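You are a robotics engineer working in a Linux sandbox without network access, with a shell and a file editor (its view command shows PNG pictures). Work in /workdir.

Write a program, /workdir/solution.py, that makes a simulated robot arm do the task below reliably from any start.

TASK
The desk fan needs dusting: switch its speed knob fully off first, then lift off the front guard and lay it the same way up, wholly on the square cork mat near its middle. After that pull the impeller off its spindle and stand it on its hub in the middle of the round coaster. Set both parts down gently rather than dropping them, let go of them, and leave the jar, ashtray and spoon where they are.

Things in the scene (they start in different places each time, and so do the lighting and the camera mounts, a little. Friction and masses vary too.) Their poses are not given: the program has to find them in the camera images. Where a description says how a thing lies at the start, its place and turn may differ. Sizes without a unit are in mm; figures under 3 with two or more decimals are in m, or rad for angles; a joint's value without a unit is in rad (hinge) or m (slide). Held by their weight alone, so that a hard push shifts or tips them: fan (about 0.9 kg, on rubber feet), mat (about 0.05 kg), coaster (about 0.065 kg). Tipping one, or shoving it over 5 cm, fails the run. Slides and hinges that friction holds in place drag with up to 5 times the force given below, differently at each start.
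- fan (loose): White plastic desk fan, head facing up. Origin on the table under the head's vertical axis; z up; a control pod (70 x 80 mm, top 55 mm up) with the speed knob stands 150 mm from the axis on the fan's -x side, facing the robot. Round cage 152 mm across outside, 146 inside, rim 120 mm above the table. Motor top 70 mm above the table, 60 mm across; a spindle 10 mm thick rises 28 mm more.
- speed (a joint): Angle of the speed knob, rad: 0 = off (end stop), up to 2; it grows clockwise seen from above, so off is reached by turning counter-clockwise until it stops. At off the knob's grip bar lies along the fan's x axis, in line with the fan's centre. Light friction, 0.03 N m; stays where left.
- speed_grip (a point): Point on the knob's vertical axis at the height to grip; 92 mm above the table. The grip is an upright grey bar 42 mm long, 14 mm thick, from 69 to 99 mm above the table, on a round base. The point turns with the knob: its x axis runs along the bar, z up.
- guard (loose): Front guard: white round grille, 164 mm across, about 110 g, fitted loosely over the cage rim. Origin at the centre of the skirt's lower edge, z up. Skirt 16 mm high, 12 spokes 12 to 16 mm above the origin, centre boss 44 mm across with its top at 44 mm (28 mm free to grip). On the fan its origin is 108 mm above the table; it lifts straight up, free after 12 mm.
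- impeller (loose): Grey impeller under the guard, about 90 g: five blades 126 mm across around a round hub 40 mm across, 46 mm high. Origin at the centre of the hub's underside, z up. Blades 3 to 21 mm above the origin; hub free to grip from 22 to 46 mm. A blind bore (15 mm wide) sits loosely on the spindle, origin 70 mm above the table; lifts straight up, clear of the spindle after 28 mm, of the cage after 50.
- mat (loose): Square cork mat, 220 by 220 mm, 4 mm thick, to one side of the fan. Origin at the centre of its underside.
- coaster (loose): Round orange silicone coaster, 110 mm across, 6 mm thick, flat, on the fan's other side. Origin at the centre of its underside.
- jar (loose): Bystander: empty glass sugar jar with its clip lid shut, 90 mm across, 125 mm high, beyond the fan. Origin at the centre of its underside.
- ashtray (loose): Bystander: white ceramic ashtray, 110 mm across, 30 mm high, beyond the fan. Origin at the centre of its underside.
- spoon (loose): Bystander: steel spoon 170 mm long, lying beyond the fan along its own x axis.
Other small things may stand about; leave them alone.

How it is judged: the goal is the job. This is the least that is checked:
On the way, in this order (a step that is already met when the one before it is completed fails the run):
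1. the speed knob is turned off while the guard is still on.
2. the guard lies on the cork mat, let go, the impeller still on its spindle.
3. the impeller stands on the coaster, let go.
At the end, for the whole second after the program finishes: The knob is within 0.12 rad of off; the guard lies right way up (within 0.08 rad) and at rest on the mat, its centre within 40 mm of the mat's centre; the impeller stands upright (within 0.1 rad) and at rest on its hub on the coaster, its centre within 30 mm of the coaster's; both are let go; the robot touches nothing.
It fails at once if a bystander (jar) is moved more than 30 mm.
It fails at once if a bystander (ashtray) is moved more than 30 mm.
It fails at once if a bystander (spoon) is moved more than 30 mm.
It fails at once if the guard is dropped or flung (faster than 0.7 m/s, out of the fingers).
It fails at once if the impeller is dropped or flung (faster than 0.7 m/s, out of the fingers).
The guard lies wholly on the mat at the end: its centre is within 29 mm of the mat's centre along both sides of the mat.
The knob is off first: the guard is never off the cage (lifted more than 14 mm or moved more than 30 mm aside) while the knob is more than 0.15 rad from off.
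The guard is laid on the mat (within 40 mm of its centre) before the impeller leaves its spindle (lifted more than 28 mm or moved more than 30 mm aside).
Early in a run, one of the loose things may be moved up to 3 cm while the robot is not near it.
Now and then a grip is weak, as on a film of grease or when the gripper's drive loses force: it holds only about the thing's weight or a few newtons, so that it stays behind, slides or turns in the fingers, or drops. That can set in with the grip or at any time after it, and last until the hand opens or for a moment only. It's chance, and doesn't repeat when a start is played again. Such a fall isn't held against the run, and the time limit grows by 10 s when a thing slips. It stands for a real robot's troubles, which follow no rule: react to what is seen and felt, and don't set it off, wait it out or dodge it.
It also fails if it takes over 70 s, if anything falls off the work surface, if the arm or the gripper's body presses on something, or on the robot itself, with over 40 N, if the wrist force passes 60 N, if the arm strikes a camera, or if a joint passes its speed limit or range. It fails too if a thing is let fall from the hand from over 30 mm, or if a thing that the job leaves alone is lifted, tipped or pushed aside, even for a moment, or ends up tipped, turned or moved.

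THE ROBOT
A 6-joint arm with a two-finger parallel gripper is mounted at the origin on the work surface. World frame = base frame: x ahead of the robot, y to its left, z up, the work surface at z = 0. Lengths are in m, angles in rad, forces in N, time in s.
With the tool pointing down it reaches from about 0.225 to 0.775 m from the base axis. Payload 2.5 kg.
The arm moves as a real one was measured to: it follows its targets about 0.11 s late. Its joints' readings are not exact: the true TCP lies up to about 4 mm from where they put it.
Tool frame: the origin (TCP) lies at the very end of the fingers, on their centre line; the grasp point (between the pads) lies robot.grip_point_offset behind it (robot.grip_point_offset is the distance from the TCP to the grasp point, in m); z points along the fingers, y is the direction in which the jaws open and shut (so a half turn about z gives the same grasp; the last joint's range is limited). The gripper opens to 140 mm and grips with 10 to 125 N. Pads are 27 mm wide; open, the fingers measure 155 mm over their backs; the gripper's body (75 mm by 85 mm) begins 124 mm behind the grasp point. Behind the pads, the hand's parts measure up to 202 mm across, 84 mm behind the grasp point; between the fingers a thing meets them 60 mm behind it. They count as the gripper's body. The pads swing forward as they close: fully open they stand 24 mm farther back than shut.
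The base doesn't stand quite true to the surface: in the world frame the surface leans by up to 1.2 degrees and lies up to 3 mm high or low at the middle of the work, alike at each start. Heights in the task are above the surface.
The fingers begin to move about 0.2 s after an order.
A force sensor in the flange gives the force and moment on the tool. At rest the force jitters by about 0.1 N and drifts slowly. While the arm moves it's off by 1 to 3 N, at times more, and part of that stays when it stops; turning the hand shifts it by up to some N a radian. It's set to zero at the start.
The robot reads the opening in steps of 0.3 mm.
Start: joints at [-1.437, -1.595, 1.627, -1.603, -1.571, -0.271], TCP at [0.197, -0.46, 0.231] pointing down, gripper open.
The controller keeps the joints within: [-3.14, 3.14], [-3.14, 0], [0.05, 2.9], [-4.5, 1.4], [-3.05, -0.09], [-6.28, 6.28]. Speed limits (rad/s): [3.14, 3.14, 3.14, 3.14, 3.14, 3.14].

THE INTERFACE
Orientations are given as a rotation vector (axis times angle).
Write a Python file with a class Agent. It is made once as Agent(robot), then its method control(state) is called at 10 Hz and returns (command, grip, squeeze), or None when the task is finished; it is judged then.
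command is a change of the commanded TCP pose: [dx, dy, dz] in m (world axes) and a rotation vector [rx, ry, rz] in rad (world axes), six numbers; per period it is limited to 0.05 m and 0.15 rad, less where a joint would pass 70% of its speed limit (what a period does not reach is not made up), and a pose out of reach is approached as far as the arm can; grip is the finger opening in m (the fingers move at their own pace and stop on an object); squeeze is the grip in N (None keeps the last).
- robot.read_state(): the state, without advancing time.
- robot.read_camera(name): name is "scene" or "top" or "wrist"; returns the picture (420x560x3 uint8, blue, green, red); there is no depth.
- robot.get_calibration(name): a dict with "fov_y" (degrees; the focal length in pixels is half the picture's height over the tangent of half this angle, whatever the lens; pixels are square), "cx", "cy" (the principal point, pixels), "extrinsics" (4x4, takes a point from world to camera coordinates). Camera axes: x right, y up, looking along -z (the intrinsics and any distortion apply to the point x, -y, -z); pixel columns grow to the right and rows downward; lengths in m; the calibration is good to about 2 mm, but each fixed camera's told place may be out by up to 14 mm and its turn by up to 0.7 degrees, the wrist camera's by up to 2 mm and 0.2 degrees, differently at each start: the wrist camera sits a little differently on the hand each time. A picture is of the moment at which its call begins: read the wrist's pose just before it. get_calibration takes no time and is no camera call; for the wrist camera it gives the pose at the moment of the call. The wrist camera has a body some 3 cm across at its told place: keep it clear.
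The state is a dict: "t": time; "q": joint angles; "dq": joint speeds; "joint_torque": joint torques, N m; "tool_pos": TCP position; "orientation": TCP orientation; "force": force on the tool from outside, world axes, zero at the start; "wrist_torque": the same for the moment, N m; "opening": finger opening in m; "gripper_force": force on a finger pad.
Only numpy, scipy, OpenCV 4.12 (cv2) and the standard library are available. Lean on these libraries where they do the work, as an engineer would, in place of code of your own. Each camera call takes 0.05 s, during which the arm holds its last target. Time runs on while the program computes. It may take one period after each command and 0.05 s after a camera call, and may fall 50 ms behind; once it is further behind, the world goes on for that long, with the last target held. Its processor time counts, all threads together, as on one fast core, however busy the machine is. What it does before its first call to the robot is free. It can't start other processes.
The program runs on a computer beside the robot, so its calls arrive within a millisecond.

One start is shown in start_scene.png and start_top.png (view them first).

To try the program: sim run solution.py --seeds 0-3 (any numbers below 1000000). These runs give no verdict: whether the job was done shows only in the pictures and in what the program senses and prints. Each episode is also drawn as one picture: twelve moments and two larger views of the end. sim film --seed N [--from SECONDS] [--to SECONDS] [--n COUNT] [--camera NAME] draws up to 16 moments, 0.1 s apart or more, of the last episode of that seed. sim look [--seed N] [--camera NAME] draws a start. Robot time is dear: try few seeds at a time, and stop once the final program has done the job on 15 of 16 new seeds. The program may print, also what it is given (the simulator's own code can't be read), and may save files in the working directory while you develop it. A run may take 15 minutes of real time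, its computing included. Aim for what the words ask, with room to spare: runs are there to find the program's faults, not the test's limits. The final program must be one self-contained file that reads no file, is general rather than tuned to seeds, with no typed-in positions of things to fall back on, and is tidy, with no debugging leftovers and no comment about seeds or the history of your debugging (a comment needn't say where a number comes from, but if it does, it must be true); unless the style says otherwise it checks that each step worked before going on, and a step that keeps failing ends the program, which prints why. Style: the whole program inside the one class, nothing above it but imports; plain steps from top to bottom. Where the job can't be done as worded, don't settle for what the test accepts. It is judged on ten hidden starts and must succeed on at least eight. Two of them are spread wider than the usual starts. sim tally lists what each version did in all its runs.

View /workdir/start_scene.png

View /workdir/start_top.png

```bash
cd /workdir; ls -la; sim --help; sim run --help; sim look --help; sim film --help; nproc; python3 -c "import cv2,scipy,numpy;print(cv2.__version__,scipy.__version__,numpy.__version__)"
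```

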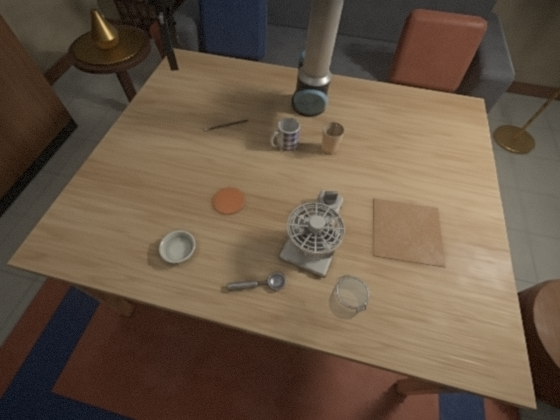

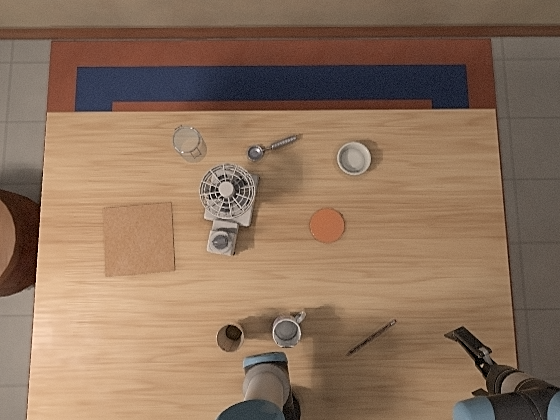

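```text
total 656
drwxr-xr-x  3 agent agent   4096 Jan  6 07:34 .
drwxr-xr-x 23 root  root    4096 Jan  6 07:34 ..
drwxr-xr-x  2 agent agent   4096 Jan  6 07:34 pics
-rw-r--r--  1 agent agent 304943 Jan  1  1970 start_scene.png
-rw-r--r--  1 agent agent 350303 Jan  1  1970 start_top.png
usage: sim [-h] {run,look,film,tally} ...

positional arguments:
  {run,look,film,tally}

options:
  -h, --help            show this help message and exit
usage: sim run [-h] [--seeds SEEDS] [--film] program

positional arguments:
  program

options:
  -h, --help     show this help message and exit
  --seeds SEEDS
  --film
usage: sim look [-h] [--seed SEED] [--camera CAMERA]

options:
  -h, --help       show this help message and exit
  --seed SEED
  --camera CAMERA
usage: sim film [-h] [--seed SEED] [--from START] [--to STOP] [--n N]
                [--camera CAMERA]

options:
  -h, --help       show this help message and exit
  --seed SEED
  --from START
  --to STOP
  --n N
  --camera CAMERA
4
4.12.0 1.16.1 2.3.5
```

```bash
cd /workdir; for s in 1 2 3; do sim look --seed $s; done; sim look --seed 1 --camera wrist; ls -la pics; sim tally
```

```text
picture: /workdir/pics/look_1.png
picture: /workdir/pics/look_2.png
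picture: /workdir/pics/look_3.png
picture: /workdir/pics/look_4.png
total 1224
drwxr-xr-x 2 agent agent   4096 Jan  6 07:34 .
drwxr-xr-x 3 agent agent   4096 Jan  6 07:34 ..
-rw-r--r-- 1 agent agent 298009 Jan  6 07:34 look_1.png
-rw-r--r-- 1 agent agent 306057 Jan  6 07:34 look_2.png
-rw-r--r-- 1 agent agent 307766 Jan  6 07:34 look_3.png
-rw-r--r-- 1 agent agent 325884 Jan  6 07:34 look_4.png
no runs yet
```

```bash
cd /workdir; for s in 2 3 4 5 6 7; do sim look --seed $s --camera top; done; python3 -c "
import cv2,numpy as np
im=[cv2.imread(f'pics/look_{i}.png') for i in range(1,11)]
print(im[0].shape)
cv2.imwrite('a.png',np.vstack([np.hstack(im[:2]),np.hstack(im[2:4])]))
cv2.imwrite('b.png',np.vstack([np.hstack(im[4:7]),np.hstack(im[7:10])]))"
```

View /workdir/a.png

View /workdir/b.png

```text
picture: /workdir/pics/look_5.png
picture: /workdir/pics/look_6.png
picture: /workdir/pics/look_7.png
picture: /workdir/pics/look_8.png
picture: /workdir/pics/look_9.png
picture: /workdir/pics/look_10.png
(420, 560, 3)
```

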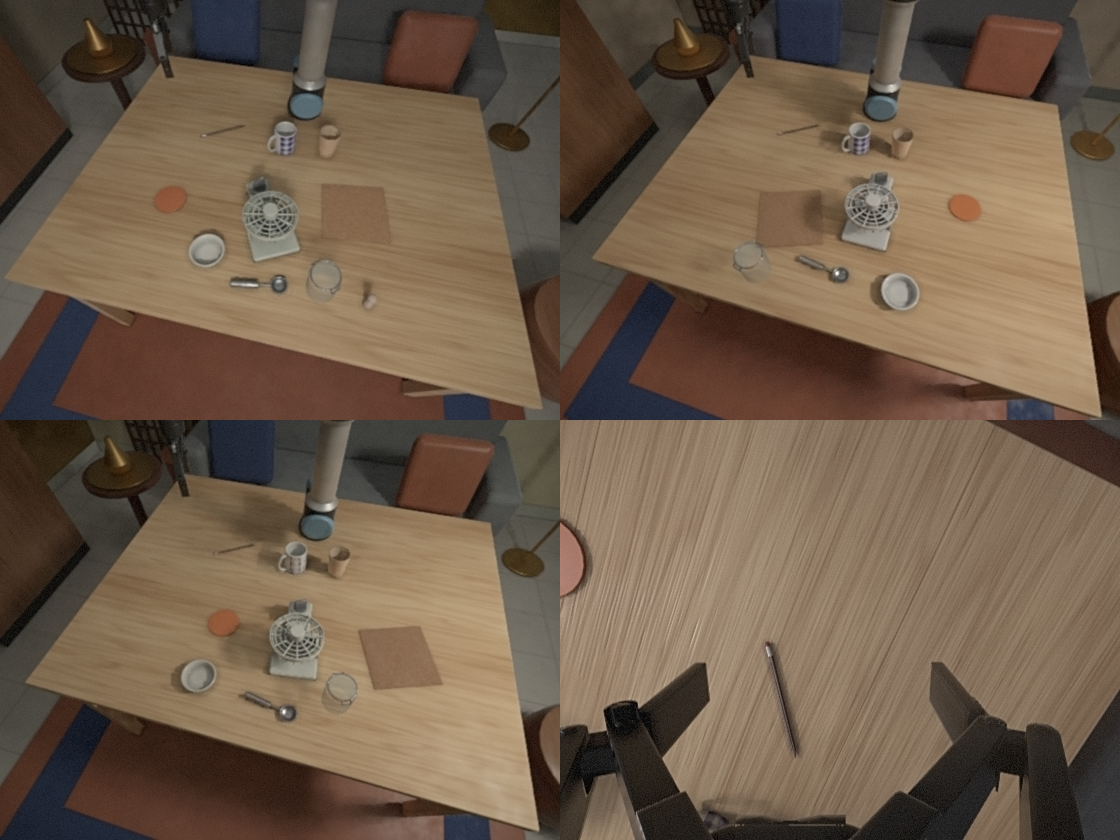

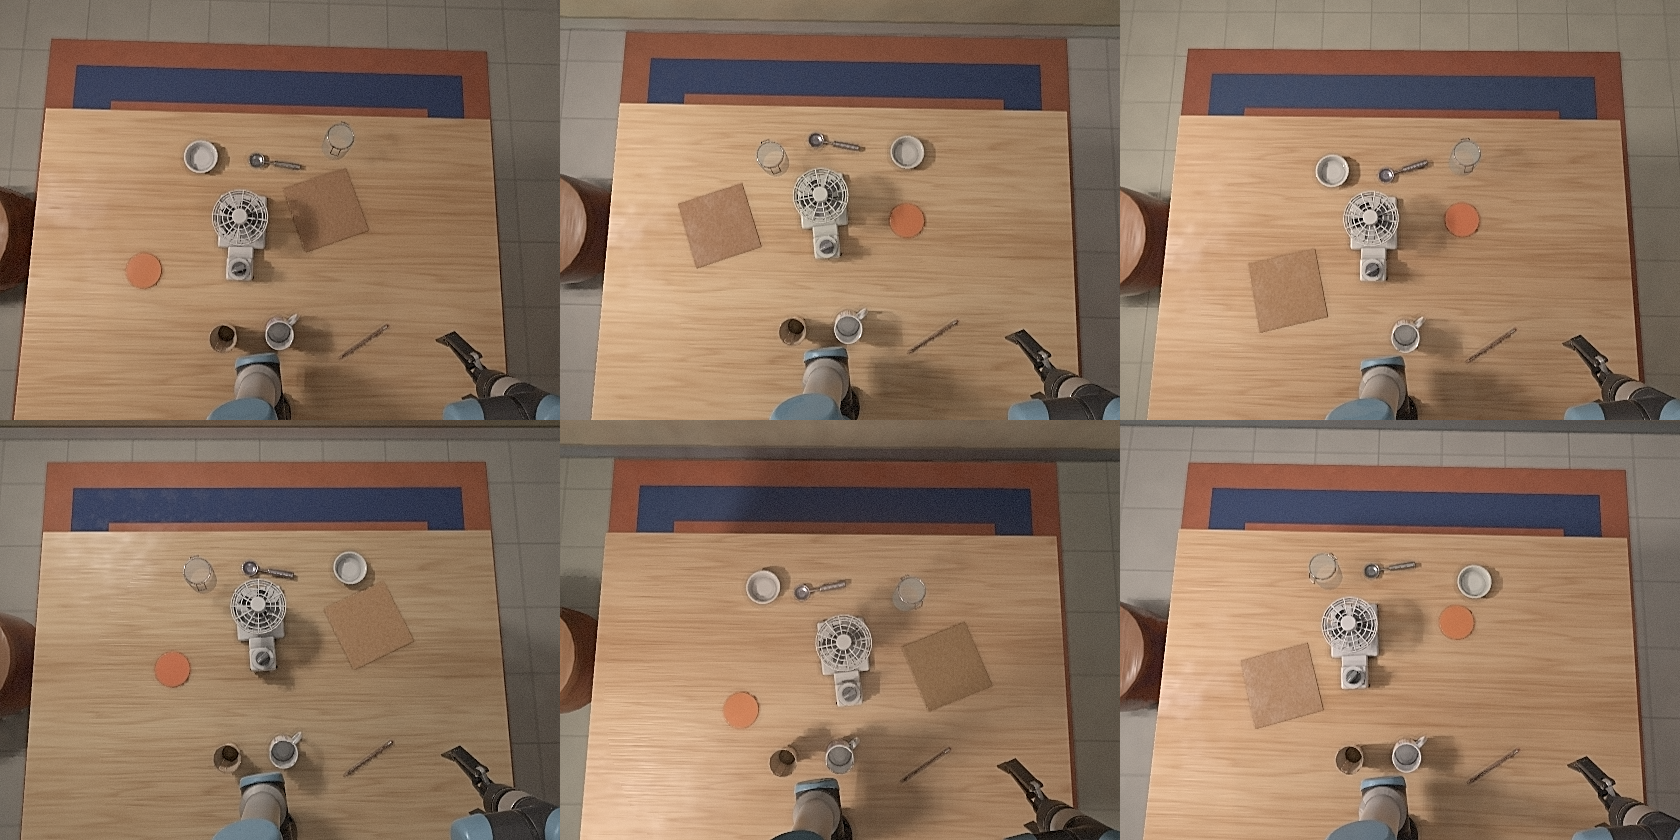

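```bash
cd /workdir; mkdir -p dev; cat > dev/p0.py <<'E'
import numpy as np, pickle, cv2
class Agent:
    def __init__(s,robot):
        s.r=robot
        np.set_printoptions(precision=4,suppress=True)
        print([a for a in dir(robot) if not a.startswith('_')], robot.grip_point_offset)
        print(robot.read_state())
        d={}
        for n in ('scene','top','wrist'):
            c=robot.get_calibration(n); print(n,c, np.linalg.inv(c['extrinsics']))
            d[n]=(robot.read_camera(n),c)
        pickle.dump(d,open('/workdir/dev/p0.pkl','wb'))
    def control(s,st): return None
E
sim run dev/p0.py --seeds 1; ls dev
```

```text
seed 1: ran (1.45 s)
  peaks (forces smoothed over 0.04 s; joint_speed as a share of its limit): {'wrist_N': 0.02, 'joint_speed': 0.0}
  printed:
    ['IKError', 'get_calibration', 'grip_point_offset', 'read_camera', 'read_state'] 0.0188
    {'t': 0.0, 'q': array([-1.4373, -1.5945,  1.6272, -1.6035, -1.5708, -0.2713]), 'dq': array([ 0.0001,  0.0001, -0.0006, -0.    ,  0.0009,  0.0005]), 'joint_torque': array([ -0.2776, -22.1717, -23.7318,  -2.6649,  -0.0131,   0.0061]), 'tool_pos': array([ 0.1969, -0.4596,  0.2312]), 'orientation': array([ 2.6226, -1.7295, -0.    ]), 'force': array([0., 0., 0.]), 'wrist_torque': array([0.0077, 0.0051, 0.0029]), 'gripper_force': 0.0, 'opening': 0.140007}
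    scene {'fov_y': 68.90639371484556, 'cx': 273.5813894257536, 'cy': 209.56012108348293, 'extrinsics': array([[-0.2218,  0.975 ,  0.0123,  0.1325],
           [-0.8268, -0.1947,  0.5277,  0.4503],
           [ 0.5169,  0.1068,  0.8493, -1.3184],
           [ 0.    ,  0.    ,  0.    ,  1.    ]])} [[-0.2218 -0.8268  0.5169  1.0832]
     [ 0.975  -0.1947  0.1068  0.0994]
     [ 0.0123  0.5277  0.8493  0.8805]
     [ 0.      0.      0.      1.    ]]
    top {'fov_y': 57.020093463302956, 'cx': 277.4740350980768, 'cy': 213.22371010273073, 'extrinsics': array([[-0.0196, -0.9997, -0.0145,  0.0098],
           [ 0.9881, -0.0216,  0.1526, -0.5967],
           [-0.1528, -0.0113,  0.9882, -1.1595],
           [ 0.    ,  0.    ,  0.    ,  1.    ]])} [[-0.0196  0.9881 -0.1528  0.4126]
     [-0.9997 -0.0216 -0.0113 -0.0162]
     [-0.0145  0.1526  0.9882  1.237 ]
     [ 0.      0.      0.      1.    ]]
    wrist {'fov_y': 63.60437524292299, 'cx': 281.51795467225236, 'cy': 210.02153056466986, 'extrinsics': array([[-0.9188, -0.3947,  0.0007, -0.0148],
           [ 0.3819, -0.8893, -0.2516, -0.4506],
           [ 0.0999, -0.2309,  0.9678, -0.5865],
           [ 0.    ,  0.    ,  0.    ,  1.    ]])} [[-0.9188  0.3819  0.0999  0.2171]
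     [-0.3947 -0.8893 -0.2309 -0.542 ]
     [ 0.0007 -0.2516  0.9678  0.4543]
     [ 0.      0.      0.      1.    ]]
1 run
p0.pkl
p0.py
```

```bash
cd /workdir; cat > dev/p1.py <<'E'
import numpy as np, pickle, cv2, time
from scipy.spatial.transform import Rotation as Rot
class Agent:
    def __init__(s,robot):
        s.r=robot; s.log=[]; s.shots=[]
        np.set_printoptions(precision=4,suppress=True)
        s.grip=0.07; s.g=s.run()
    def control(s,st):
        s.st=st; s.log.append(st)
        c=next(s.g,None)
        if c is None:
            pickle.dump((s.shots,s.log),open('/workdir/dev/p1_%d.pkl'%(time.time()%100000),'wb')); return None
        return c,s.grip,None
    def shot(s,n):
        c=s.r.get_calibration(n); st=s.r.read_state(); im=s.r.read_camera(n); s.shots.append((n,im,c,st)); return im,c
    def H(s,c,z):
        f=210/np.tan(np.radians(c['fov_y'])/2); K=np.array([[f,0,c['cx']],[0,f,c['cy']],[0,0,1]])
        P=K@np.diag([1,-1,-1])@np.array(c['extrinsics'])[:3]
        return np.c_[P[:,0],P[:,1],P[:,2]*z+P[:,3]]
    def move(s,p,yaw,v=0.3):
        p=np.array(p); R=Rot.from_euler('xz',[np.pi,yaw]); d=p-s.p; w=(R*s.R.inv()).as_rotvec()
        n=int(max(np.linalg.norm(d)/v*15,np.linalg.norm(w)/1.0*15,4))+1
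        u=np.linspace(0,1,n+1); u=u*u*(3-2*u)
        for k in np.diff(u): yield np.r_[d*k,w*k]
        s.p,s.R=p,R
        for i in range(5): yield np.zeros(6)
        print(s.st['t'],p,s.st['tool_pos']-p,s.st['force'],s.st['wrist_torque'],s.st['opening'])
    def run(s):
        s.p=s.st['tool_pos'].copy(); s.R=Rot.from_rotvec(s.st['orientation'])
        im,c=s.shot('top'); s.shot('scene')
        A=np.array([[0.002,0,0.3],[0,0.002,-0.5],[0,0,1]])
        w=cv2.warpPerspective(im,s.H(c,0.12)@A,(230,500),flags=cv2.INTER_LINEAR|cv2.WARP_INVERSE_MAP)
        m=(cv2.cvtColor(w,cv2.COLOR_BGR2HSV)[...,1]<50).astype(np.float32)
        k=np.zeros((83,83),np.float32); cv2.circle(k,(41,41),41,1,-1)
        r=cv2.filter2D(m,-1,k,borderType=cv2.BORDER_CONSTANT); l=cv2.minMaxLoc(r)[3]; fan=(A@[*l,1])[:2]; print(fan)
        yield from s.move([fan[0]-0.07,fan[1],0.28],0); s.shot('wrist')
        yield from s.move([fan[0]-0.07,fan[1],0.19],0); s.shot('wrist')
        yield from s.move([fan[0],fan[1],0.19],0); s.shot('wrist');s.shot('top');s.shot('scene')
        yield from s.move([fan[0]-0.15,fan[1],0.17],0); s.shot('wrist')
        yield from s.move([fan[0]-0.15,fan[1],0.17],1.2); s.shot('wrist')
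        yield from s.move([fan[0]-0.05,fan[1]+0.28,0.22],0); s.shot('wrist')
        yield from s.move([fan[0]-0.05,fan[1]-0.28,0.22],0); s.shot('wrist')
E
sim run dev/p1.py --seeds 1-2; ls dev; python3 -c "
import pickle,glob,cv2,numpy as np
for j,f in enumerate(sorted(glob.glob('dev/p1_*.pkl'))):
    sh,_=pickle.load(open(f,'rb')); im=[x[1] for x in sh[2:]]
    cv2.imwrite('ab'[j]+'.png',np.vstack([np.hstack(im[i:i+3]) for i in (0,3,6)]))"
```

View /workdir/a.png

View /workdir/b.png

```text
seed 1: ran (16.85 s)
  peaks (forces smoothed over 0.04 s; joint_speed as a share of its limit): {'wrist_N': 1.73, 'joint_speed': 0.43}
  printed:
    [0.604 0.01 ]
    3.6 [0.534 0.01  0.28 ] [-0. -0.  0.] [ 1.3959  4.0665 -0.2893] [0.011  0.0057 0.0727] 0.069834
    4.65 [0.534 0.01  0.19 ] [ 0. -0.  0.] [0.8165 3.9653 0.0586] [0.0141 0.0068 0.0714] 0.069834
    5.7 [0.604 0.01  0.19 ] [-0. -0. -0.] [1.2056 4.0018 0.3008] [ 0.0015 -0.0048  0.0654] 0.069834
    7.15 [0.454 0.01  0.17 ] [ 0. -0.  0.] [2.3245 4.2533 0.2295] [0.0137 0.0001 0.0749] 0.069834
    9.6 [0.454 0.01  0.17 ] [-0. -0. -0.] [-0.883   6.5557  0.3694] [0.0295 0.0138 0.081 ] 0.069834
    12.05 [0.554 0.29  0.22 ] [0. 0. 0.] [ 1.1518  3.278  -0.5416] [-0.0011  0.0106  0.0597] 0.069834
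    15.5 [ 0.554 -0.27   0.22 ] [-0. -0. -0.] [ 1.4384  3.5385 -0.164 ] [0.0263 0.0061 0.071 ] 0.069834
seed 2: ran (17.05 s)
  peaks (forces smoothed over 0.04 s; joint_speed as a share of its limit): {'wrist_N': 1.72, 'joint_speed': 0.42}
  printed:
    [0.58  0.084]
    3.8 [0.51  0.084 0.28 ] [-0.  0.  0.] [0.5805 0.494  0.3868] [-0.0093  0.0179  0.0072] 0.069834
    4.85 [0.51  0.084 0.19 ] [-0. -0. -0.] [0.3874 1.5964 0.6385] [-0.0294  0.0051 -0.0082] 0.069834
    5.9 [0.58  0.084 0.19 ] [ 0. -0. -0.] [-0.7339  1.2954  0.2282] [-0.0236  0.0116 -0.0035] 0.069834
    7.35 [0.43  0.084 0.17 ] [ 0. -0.  0.] [-0.3419  1.1474  0.3294] [-0.0222  0.0175 -0.0034] 0.069834
    9.8 [0.43  0.084 0.17 ] [-0.  0.  0.] [-1.2971  1.1315  0.293 ] [-0.0142 -0.0053  0.0097] 0.069834
    12.25 [0.53  0.364 0.22 ] [0. 0. 0.] [0.3763 0.8221 0.3189] [-0.0225  0.0112  0.0085] 0.069834
    15.7 [ 0.53  -0.196  0.22 ] [-0.  0.  0.] [0.3619 1.6765 0.1926] [-0.0204  0.0064  0.0017] 0.069834
seed 1 drawn, picture: /workdir/pics/film_3_1.png
seed 2 drawn, picture: /workdir/pics/film_3_2.png
2 run
p0.pkl
p0.py
p1.py
p1_20986.pkl
p1_20987.pkl
```

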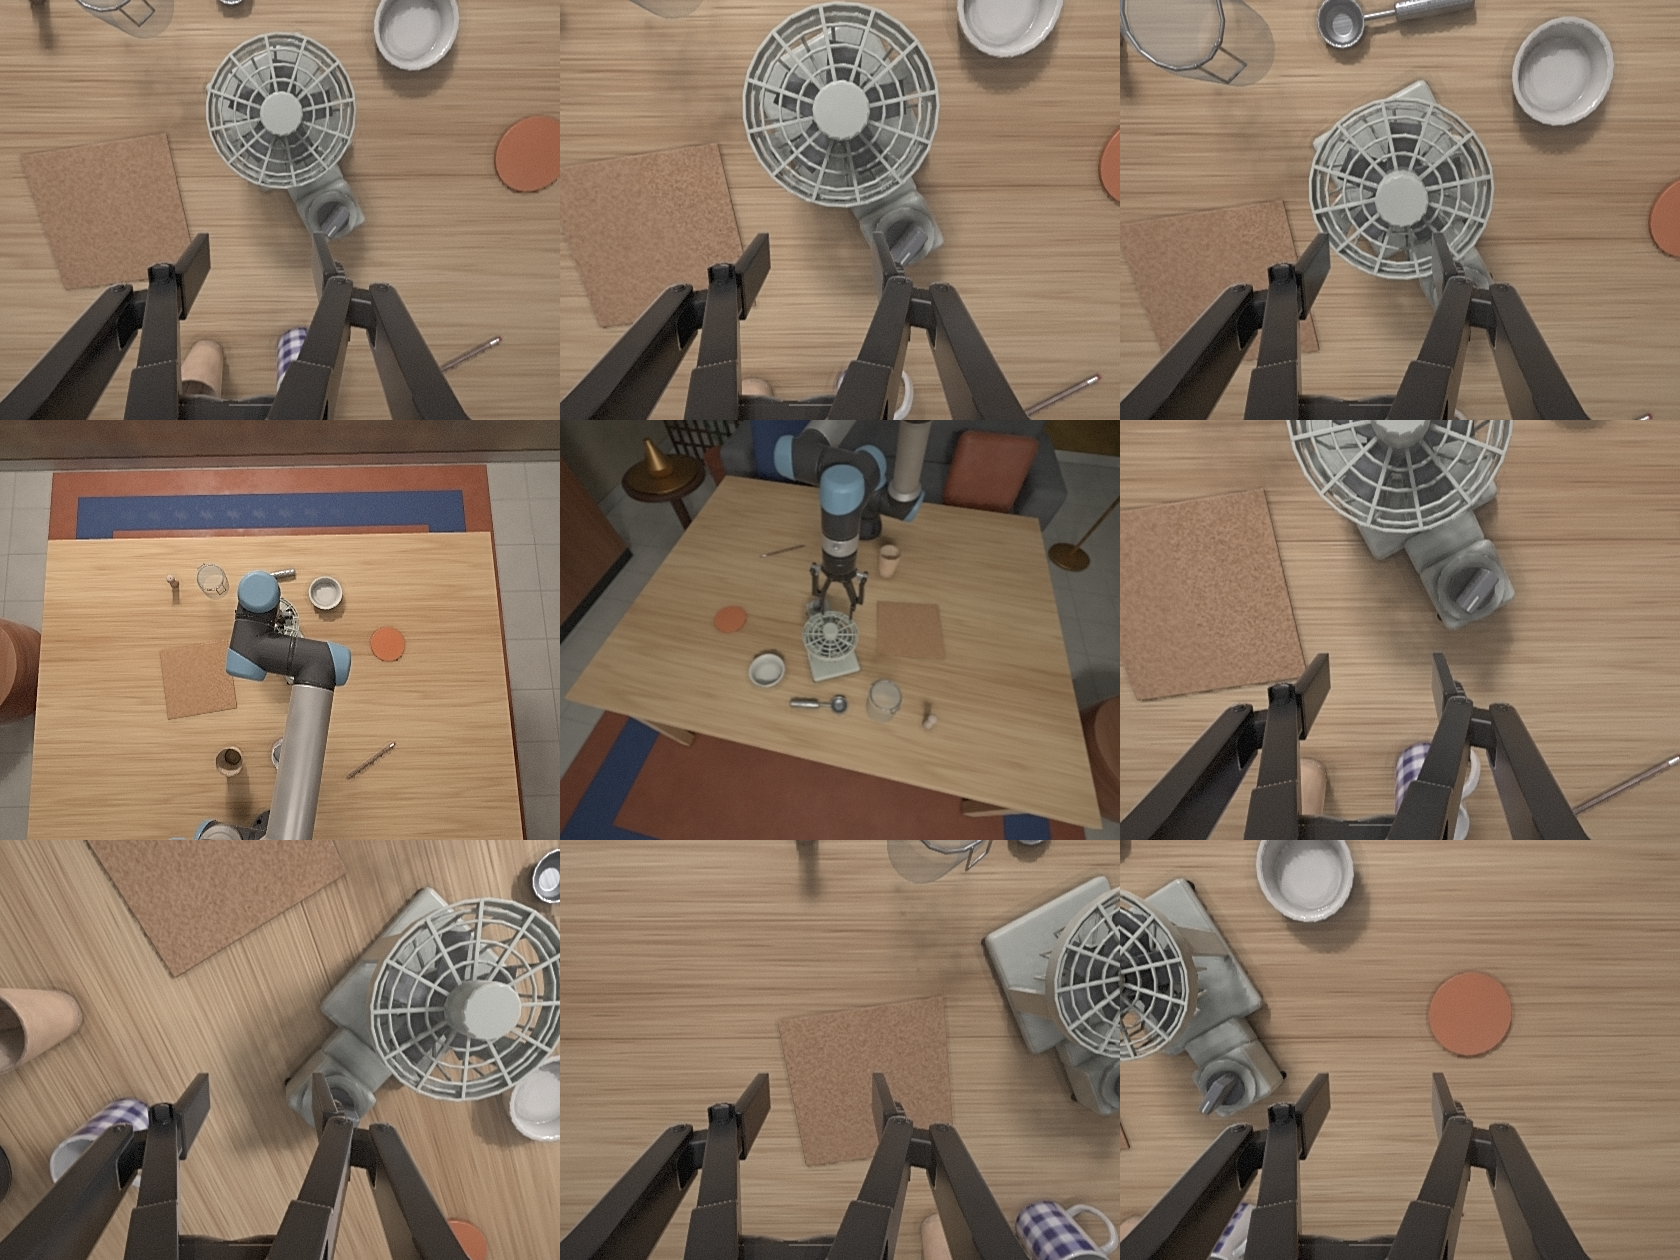

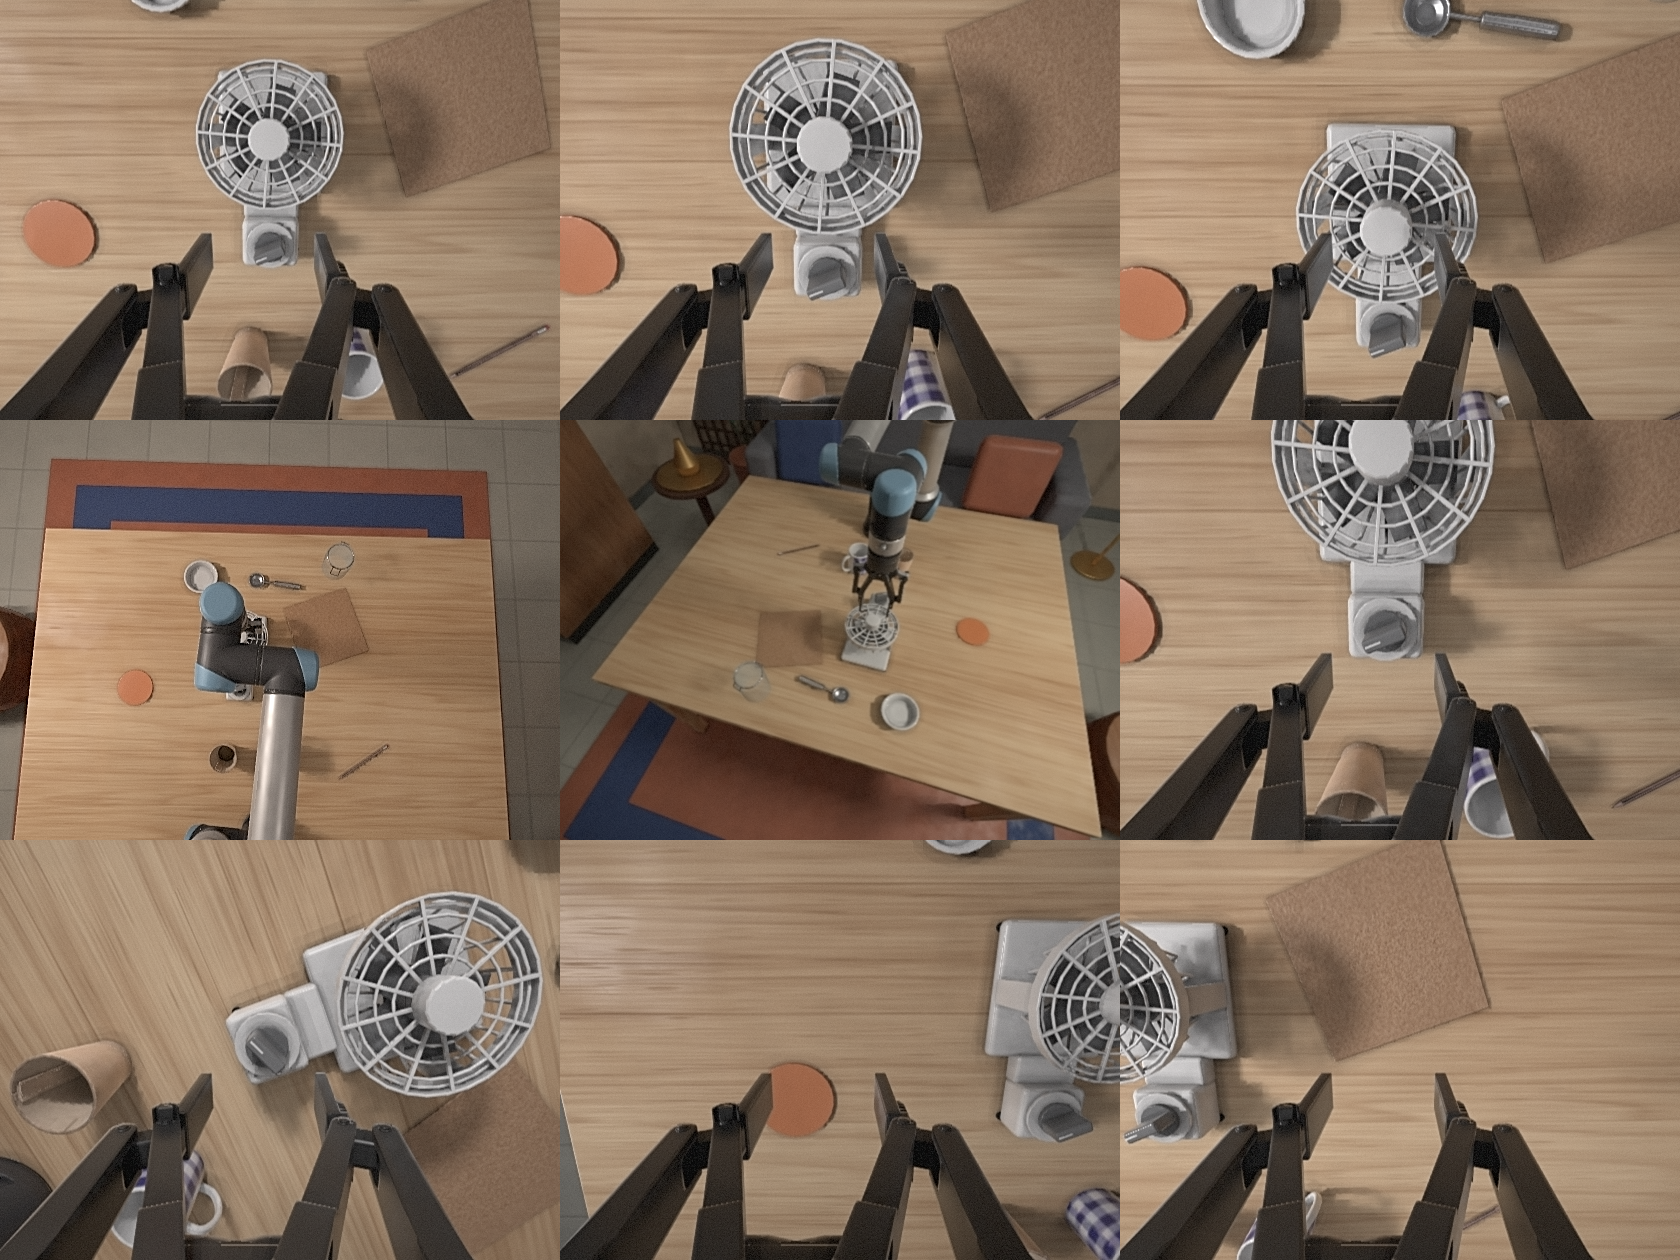

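```bash
cd /workdir; cat > dev/u.py <<'E'
import pickle,glob,cv2,numpy as np
def P(c):
    f=210/np.tan(np.radians(c['fov_y'])/2); K=np.array([[f,0,c['cx']],[0,f,c['cy']],[0,0,1]])
    return K@np.diag([1,-1,-1])@np.array(c['extrinsics'])[:3]
def rect(im,c,ctr,z,half,res):
    p=P(c); H=np.c_[p[:,0],p[:,1],p[:,2]*z+p[:,3]]; n=int(2*half/res)+1
    A=np.array([[0,-res,ctr[0]+half],[-res,0,ctr[1]+half],[0,0,1]])
    return cv2.warpPerspective(im,H@A,(n,n),flags=cv2.INTER_CUBIC|cv2.WARP_INVERSE_MAP)
E
python3 -c "
import sys; sys.path.insert(0,'dev')
from u import *
rows=[];r2=[]
for f,fan,kn in zip(sorted(glob.glob('dev/p1_*.pkl')),[(0.604,0.01),(0.58,0.084)],[(0.47,-0.06),(0.43,0.084)]):
    sh,log=pickle.load(open(f,'rb'))
    rows.append(np.hstack([rect(sh[i][1],sh[i][2],kn,0.099,0.05,0.00025) for i in (0,2,7,8)]))
    r2.append(np.hstack([rect(sh[i][1],sh[i][2],fan,0.124,0.1,0.0005) for i in (0,2,3,8)]))
    for l in log[40:60]: print(l['t'],l['force'].round(2),l['wrist_torque'].round(3),l['tool_pos'].round(4))
cv2.imwrite('a.png',np.vstack(rows+r2))
"
```

View /workdir/a.png

```text
4.15 [ 1.72  3.87 -0.82] [0.015 0.006 0.076] [0.5339 0.01   0.2021]
4.25 [ 1.26  3.54 -1.44] [0.004 0.013 0.079] [0.5337 0.0101 0.1921]
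4.35 [0.67 4.66 0.31] [0.009 0.004 0.071] [0.5339 0.01   0.1902]
4.45 [ 0.66  4.2  -0.06] [0.006 0.007 0.077] [0.534 0.01  0.19 ]
4.55 [ 0.8   4.36 -0.13] [0.017 0.014 0.066] [0.534 0.01  0.19 ]
4.65 [0.82 3.97 0.06] [0.014 0.007 0.071] [0.534 0.01  0.19 ]
4.8 [0.77 4.62 0.37] [0.011 0.096 0.074] [0.5355 0.01   0.19  ]
4.9 [-0.34  4.3   0.34] [0.009 0.16  0.07 ] [0.5435 0.01   0.1903]
5.0 [-0.4   3.16  0.78] [-0.002  0.086  0.069] [0.5595 0.01   0.1904]
5.1 [ 1.94  5.   -0.05] [ 0.006 -0.041  0.082] [0.5786 0.0099 0.1903]
5.2 [2.27 4.4  0.13] [ 0.009 -0.16   0.071] [0.5944 0.0099 0.19  ]
5.3 [1.92 3.75 0.16] [ 0.001 -0.129  0.074] [0.6021 0.0099 0.1898]
5.4 [1.3  3.81 0.31] [ 0.01  -0.036  0.074] [0.6037 0.01   0.1898]
5.5 [1.2  3.76 0.37] [ 0.001 -0.007  0.065] [0.604  0.01   0.1899]
5.6 [0.91 4.08 0.37] [ 0.015 -0.002  0.062] [0.604 0.01  0.19 ]
5.7 [1.21 4.   0.3 ] [ 0.001 -0.005  0.065] [0.604 0.01  0.19 ]
5.95 [1.23 4.4  0.01] [ 0.004 -0.091  0.072] [0.6027 0.0099 0.1897]
6.05 [3.71 3.44 1.  ] [ 0.003 -0.166  0.076] [0.5953 0.0099 0.1887]
6.15 [2.84 4.57 0.09] [ 0.007 -0.135  0.082] [0.579  0.0099 0.1866]
6.25 [2.21 5.29 1.05] [ 0.016 -0.067  0.072] [0.5559 0.0098 0.1837]
4.15 [-1.38  1.05  0.89] [-0.016 -0.002 -0.001] [0.5106 0.0839 0.2475]
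4.25 [ 0.8   1.34 -0.21] [-0.022  0.022  0.004] [0.5103 0.084  0.2227]
4.35 [-0.32  1.39 -1.65] [-0.024  0.023  0.001] [0.5099 0.084  0.2021]
4.45 [ 0.16  2.19 -0.67] [-0.036  0.017  0.007] [0.5097 0.084  0.1921]
4.55 [0.17 1.61 0.51] [-0.042  0.005 -0.011] [0.5099 0.084  0.1902]
4.65 [0.41 1.44 0.66] [-0.043  0.014 -0.002] [0.51  0.084 0.19 ]
4.75 [-0.13  1.72  0.78] [-0.039  0.018 -0.003] [0.51  0.084 0.19 ]
4.85 [0.39 1.6  0.64] [-0.029  0.005 -0.008] [0.51  0.084 0.19 ]
5.0 [-0.94  1.82 -0.8 ] [-0.037  0.115 -0.   ] [0.5115 0.084  0.19  ]
5.1 [-0.65  0.26 -1.33] [-0.003  0.169 -0.008] [0.5195 0.0841 0.1903]
5.2 [-1.08  1.13 -1.2 ] [-0.023  0.09  -0.012] [0.5355 0.084  0.1904]
5.3 [-0.59  1.77 -0.94] [-0.037 -0.028 -0.018] [0.5546 0.084  0.1903]
5.4 [0.32 2.04 0.21] [-0.045 -0.146 -0.009] [0.5704 0.0839 0.19  ]
5.5 [-0.34  0.84 -0.19] [-0.027 -0.129 -0.015] [0.5781 0.0839 0.1898]
5.6 [-0.49  1.43 -0.06] [-0.018 -0.012 -0.017] [0.5797 0.084  0.1898]
5.7 [-0.46  1.05  0.38] [-0.021  0.007 -0.009] [0.58   0.084  0.1899]
5.8 [-0.54  0.91  0.3 ] [-0.032  0.01  -0.013] [0.58  0.084 0.19 ]
5.9 [-0.73  1.3   0.23] [-0.024  0.012 -0.004] [0.58  0.084 0.19 ]
6.15 [0.46 1.58 0.22] [-0.027 -0.09  -0.005] [0.5787 0.0839 0.1897]
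6.25 [1.69 0.03 0.1 ] [-0.015 -0.156  0.009] [0.5713 0.0839 0.1887]
```

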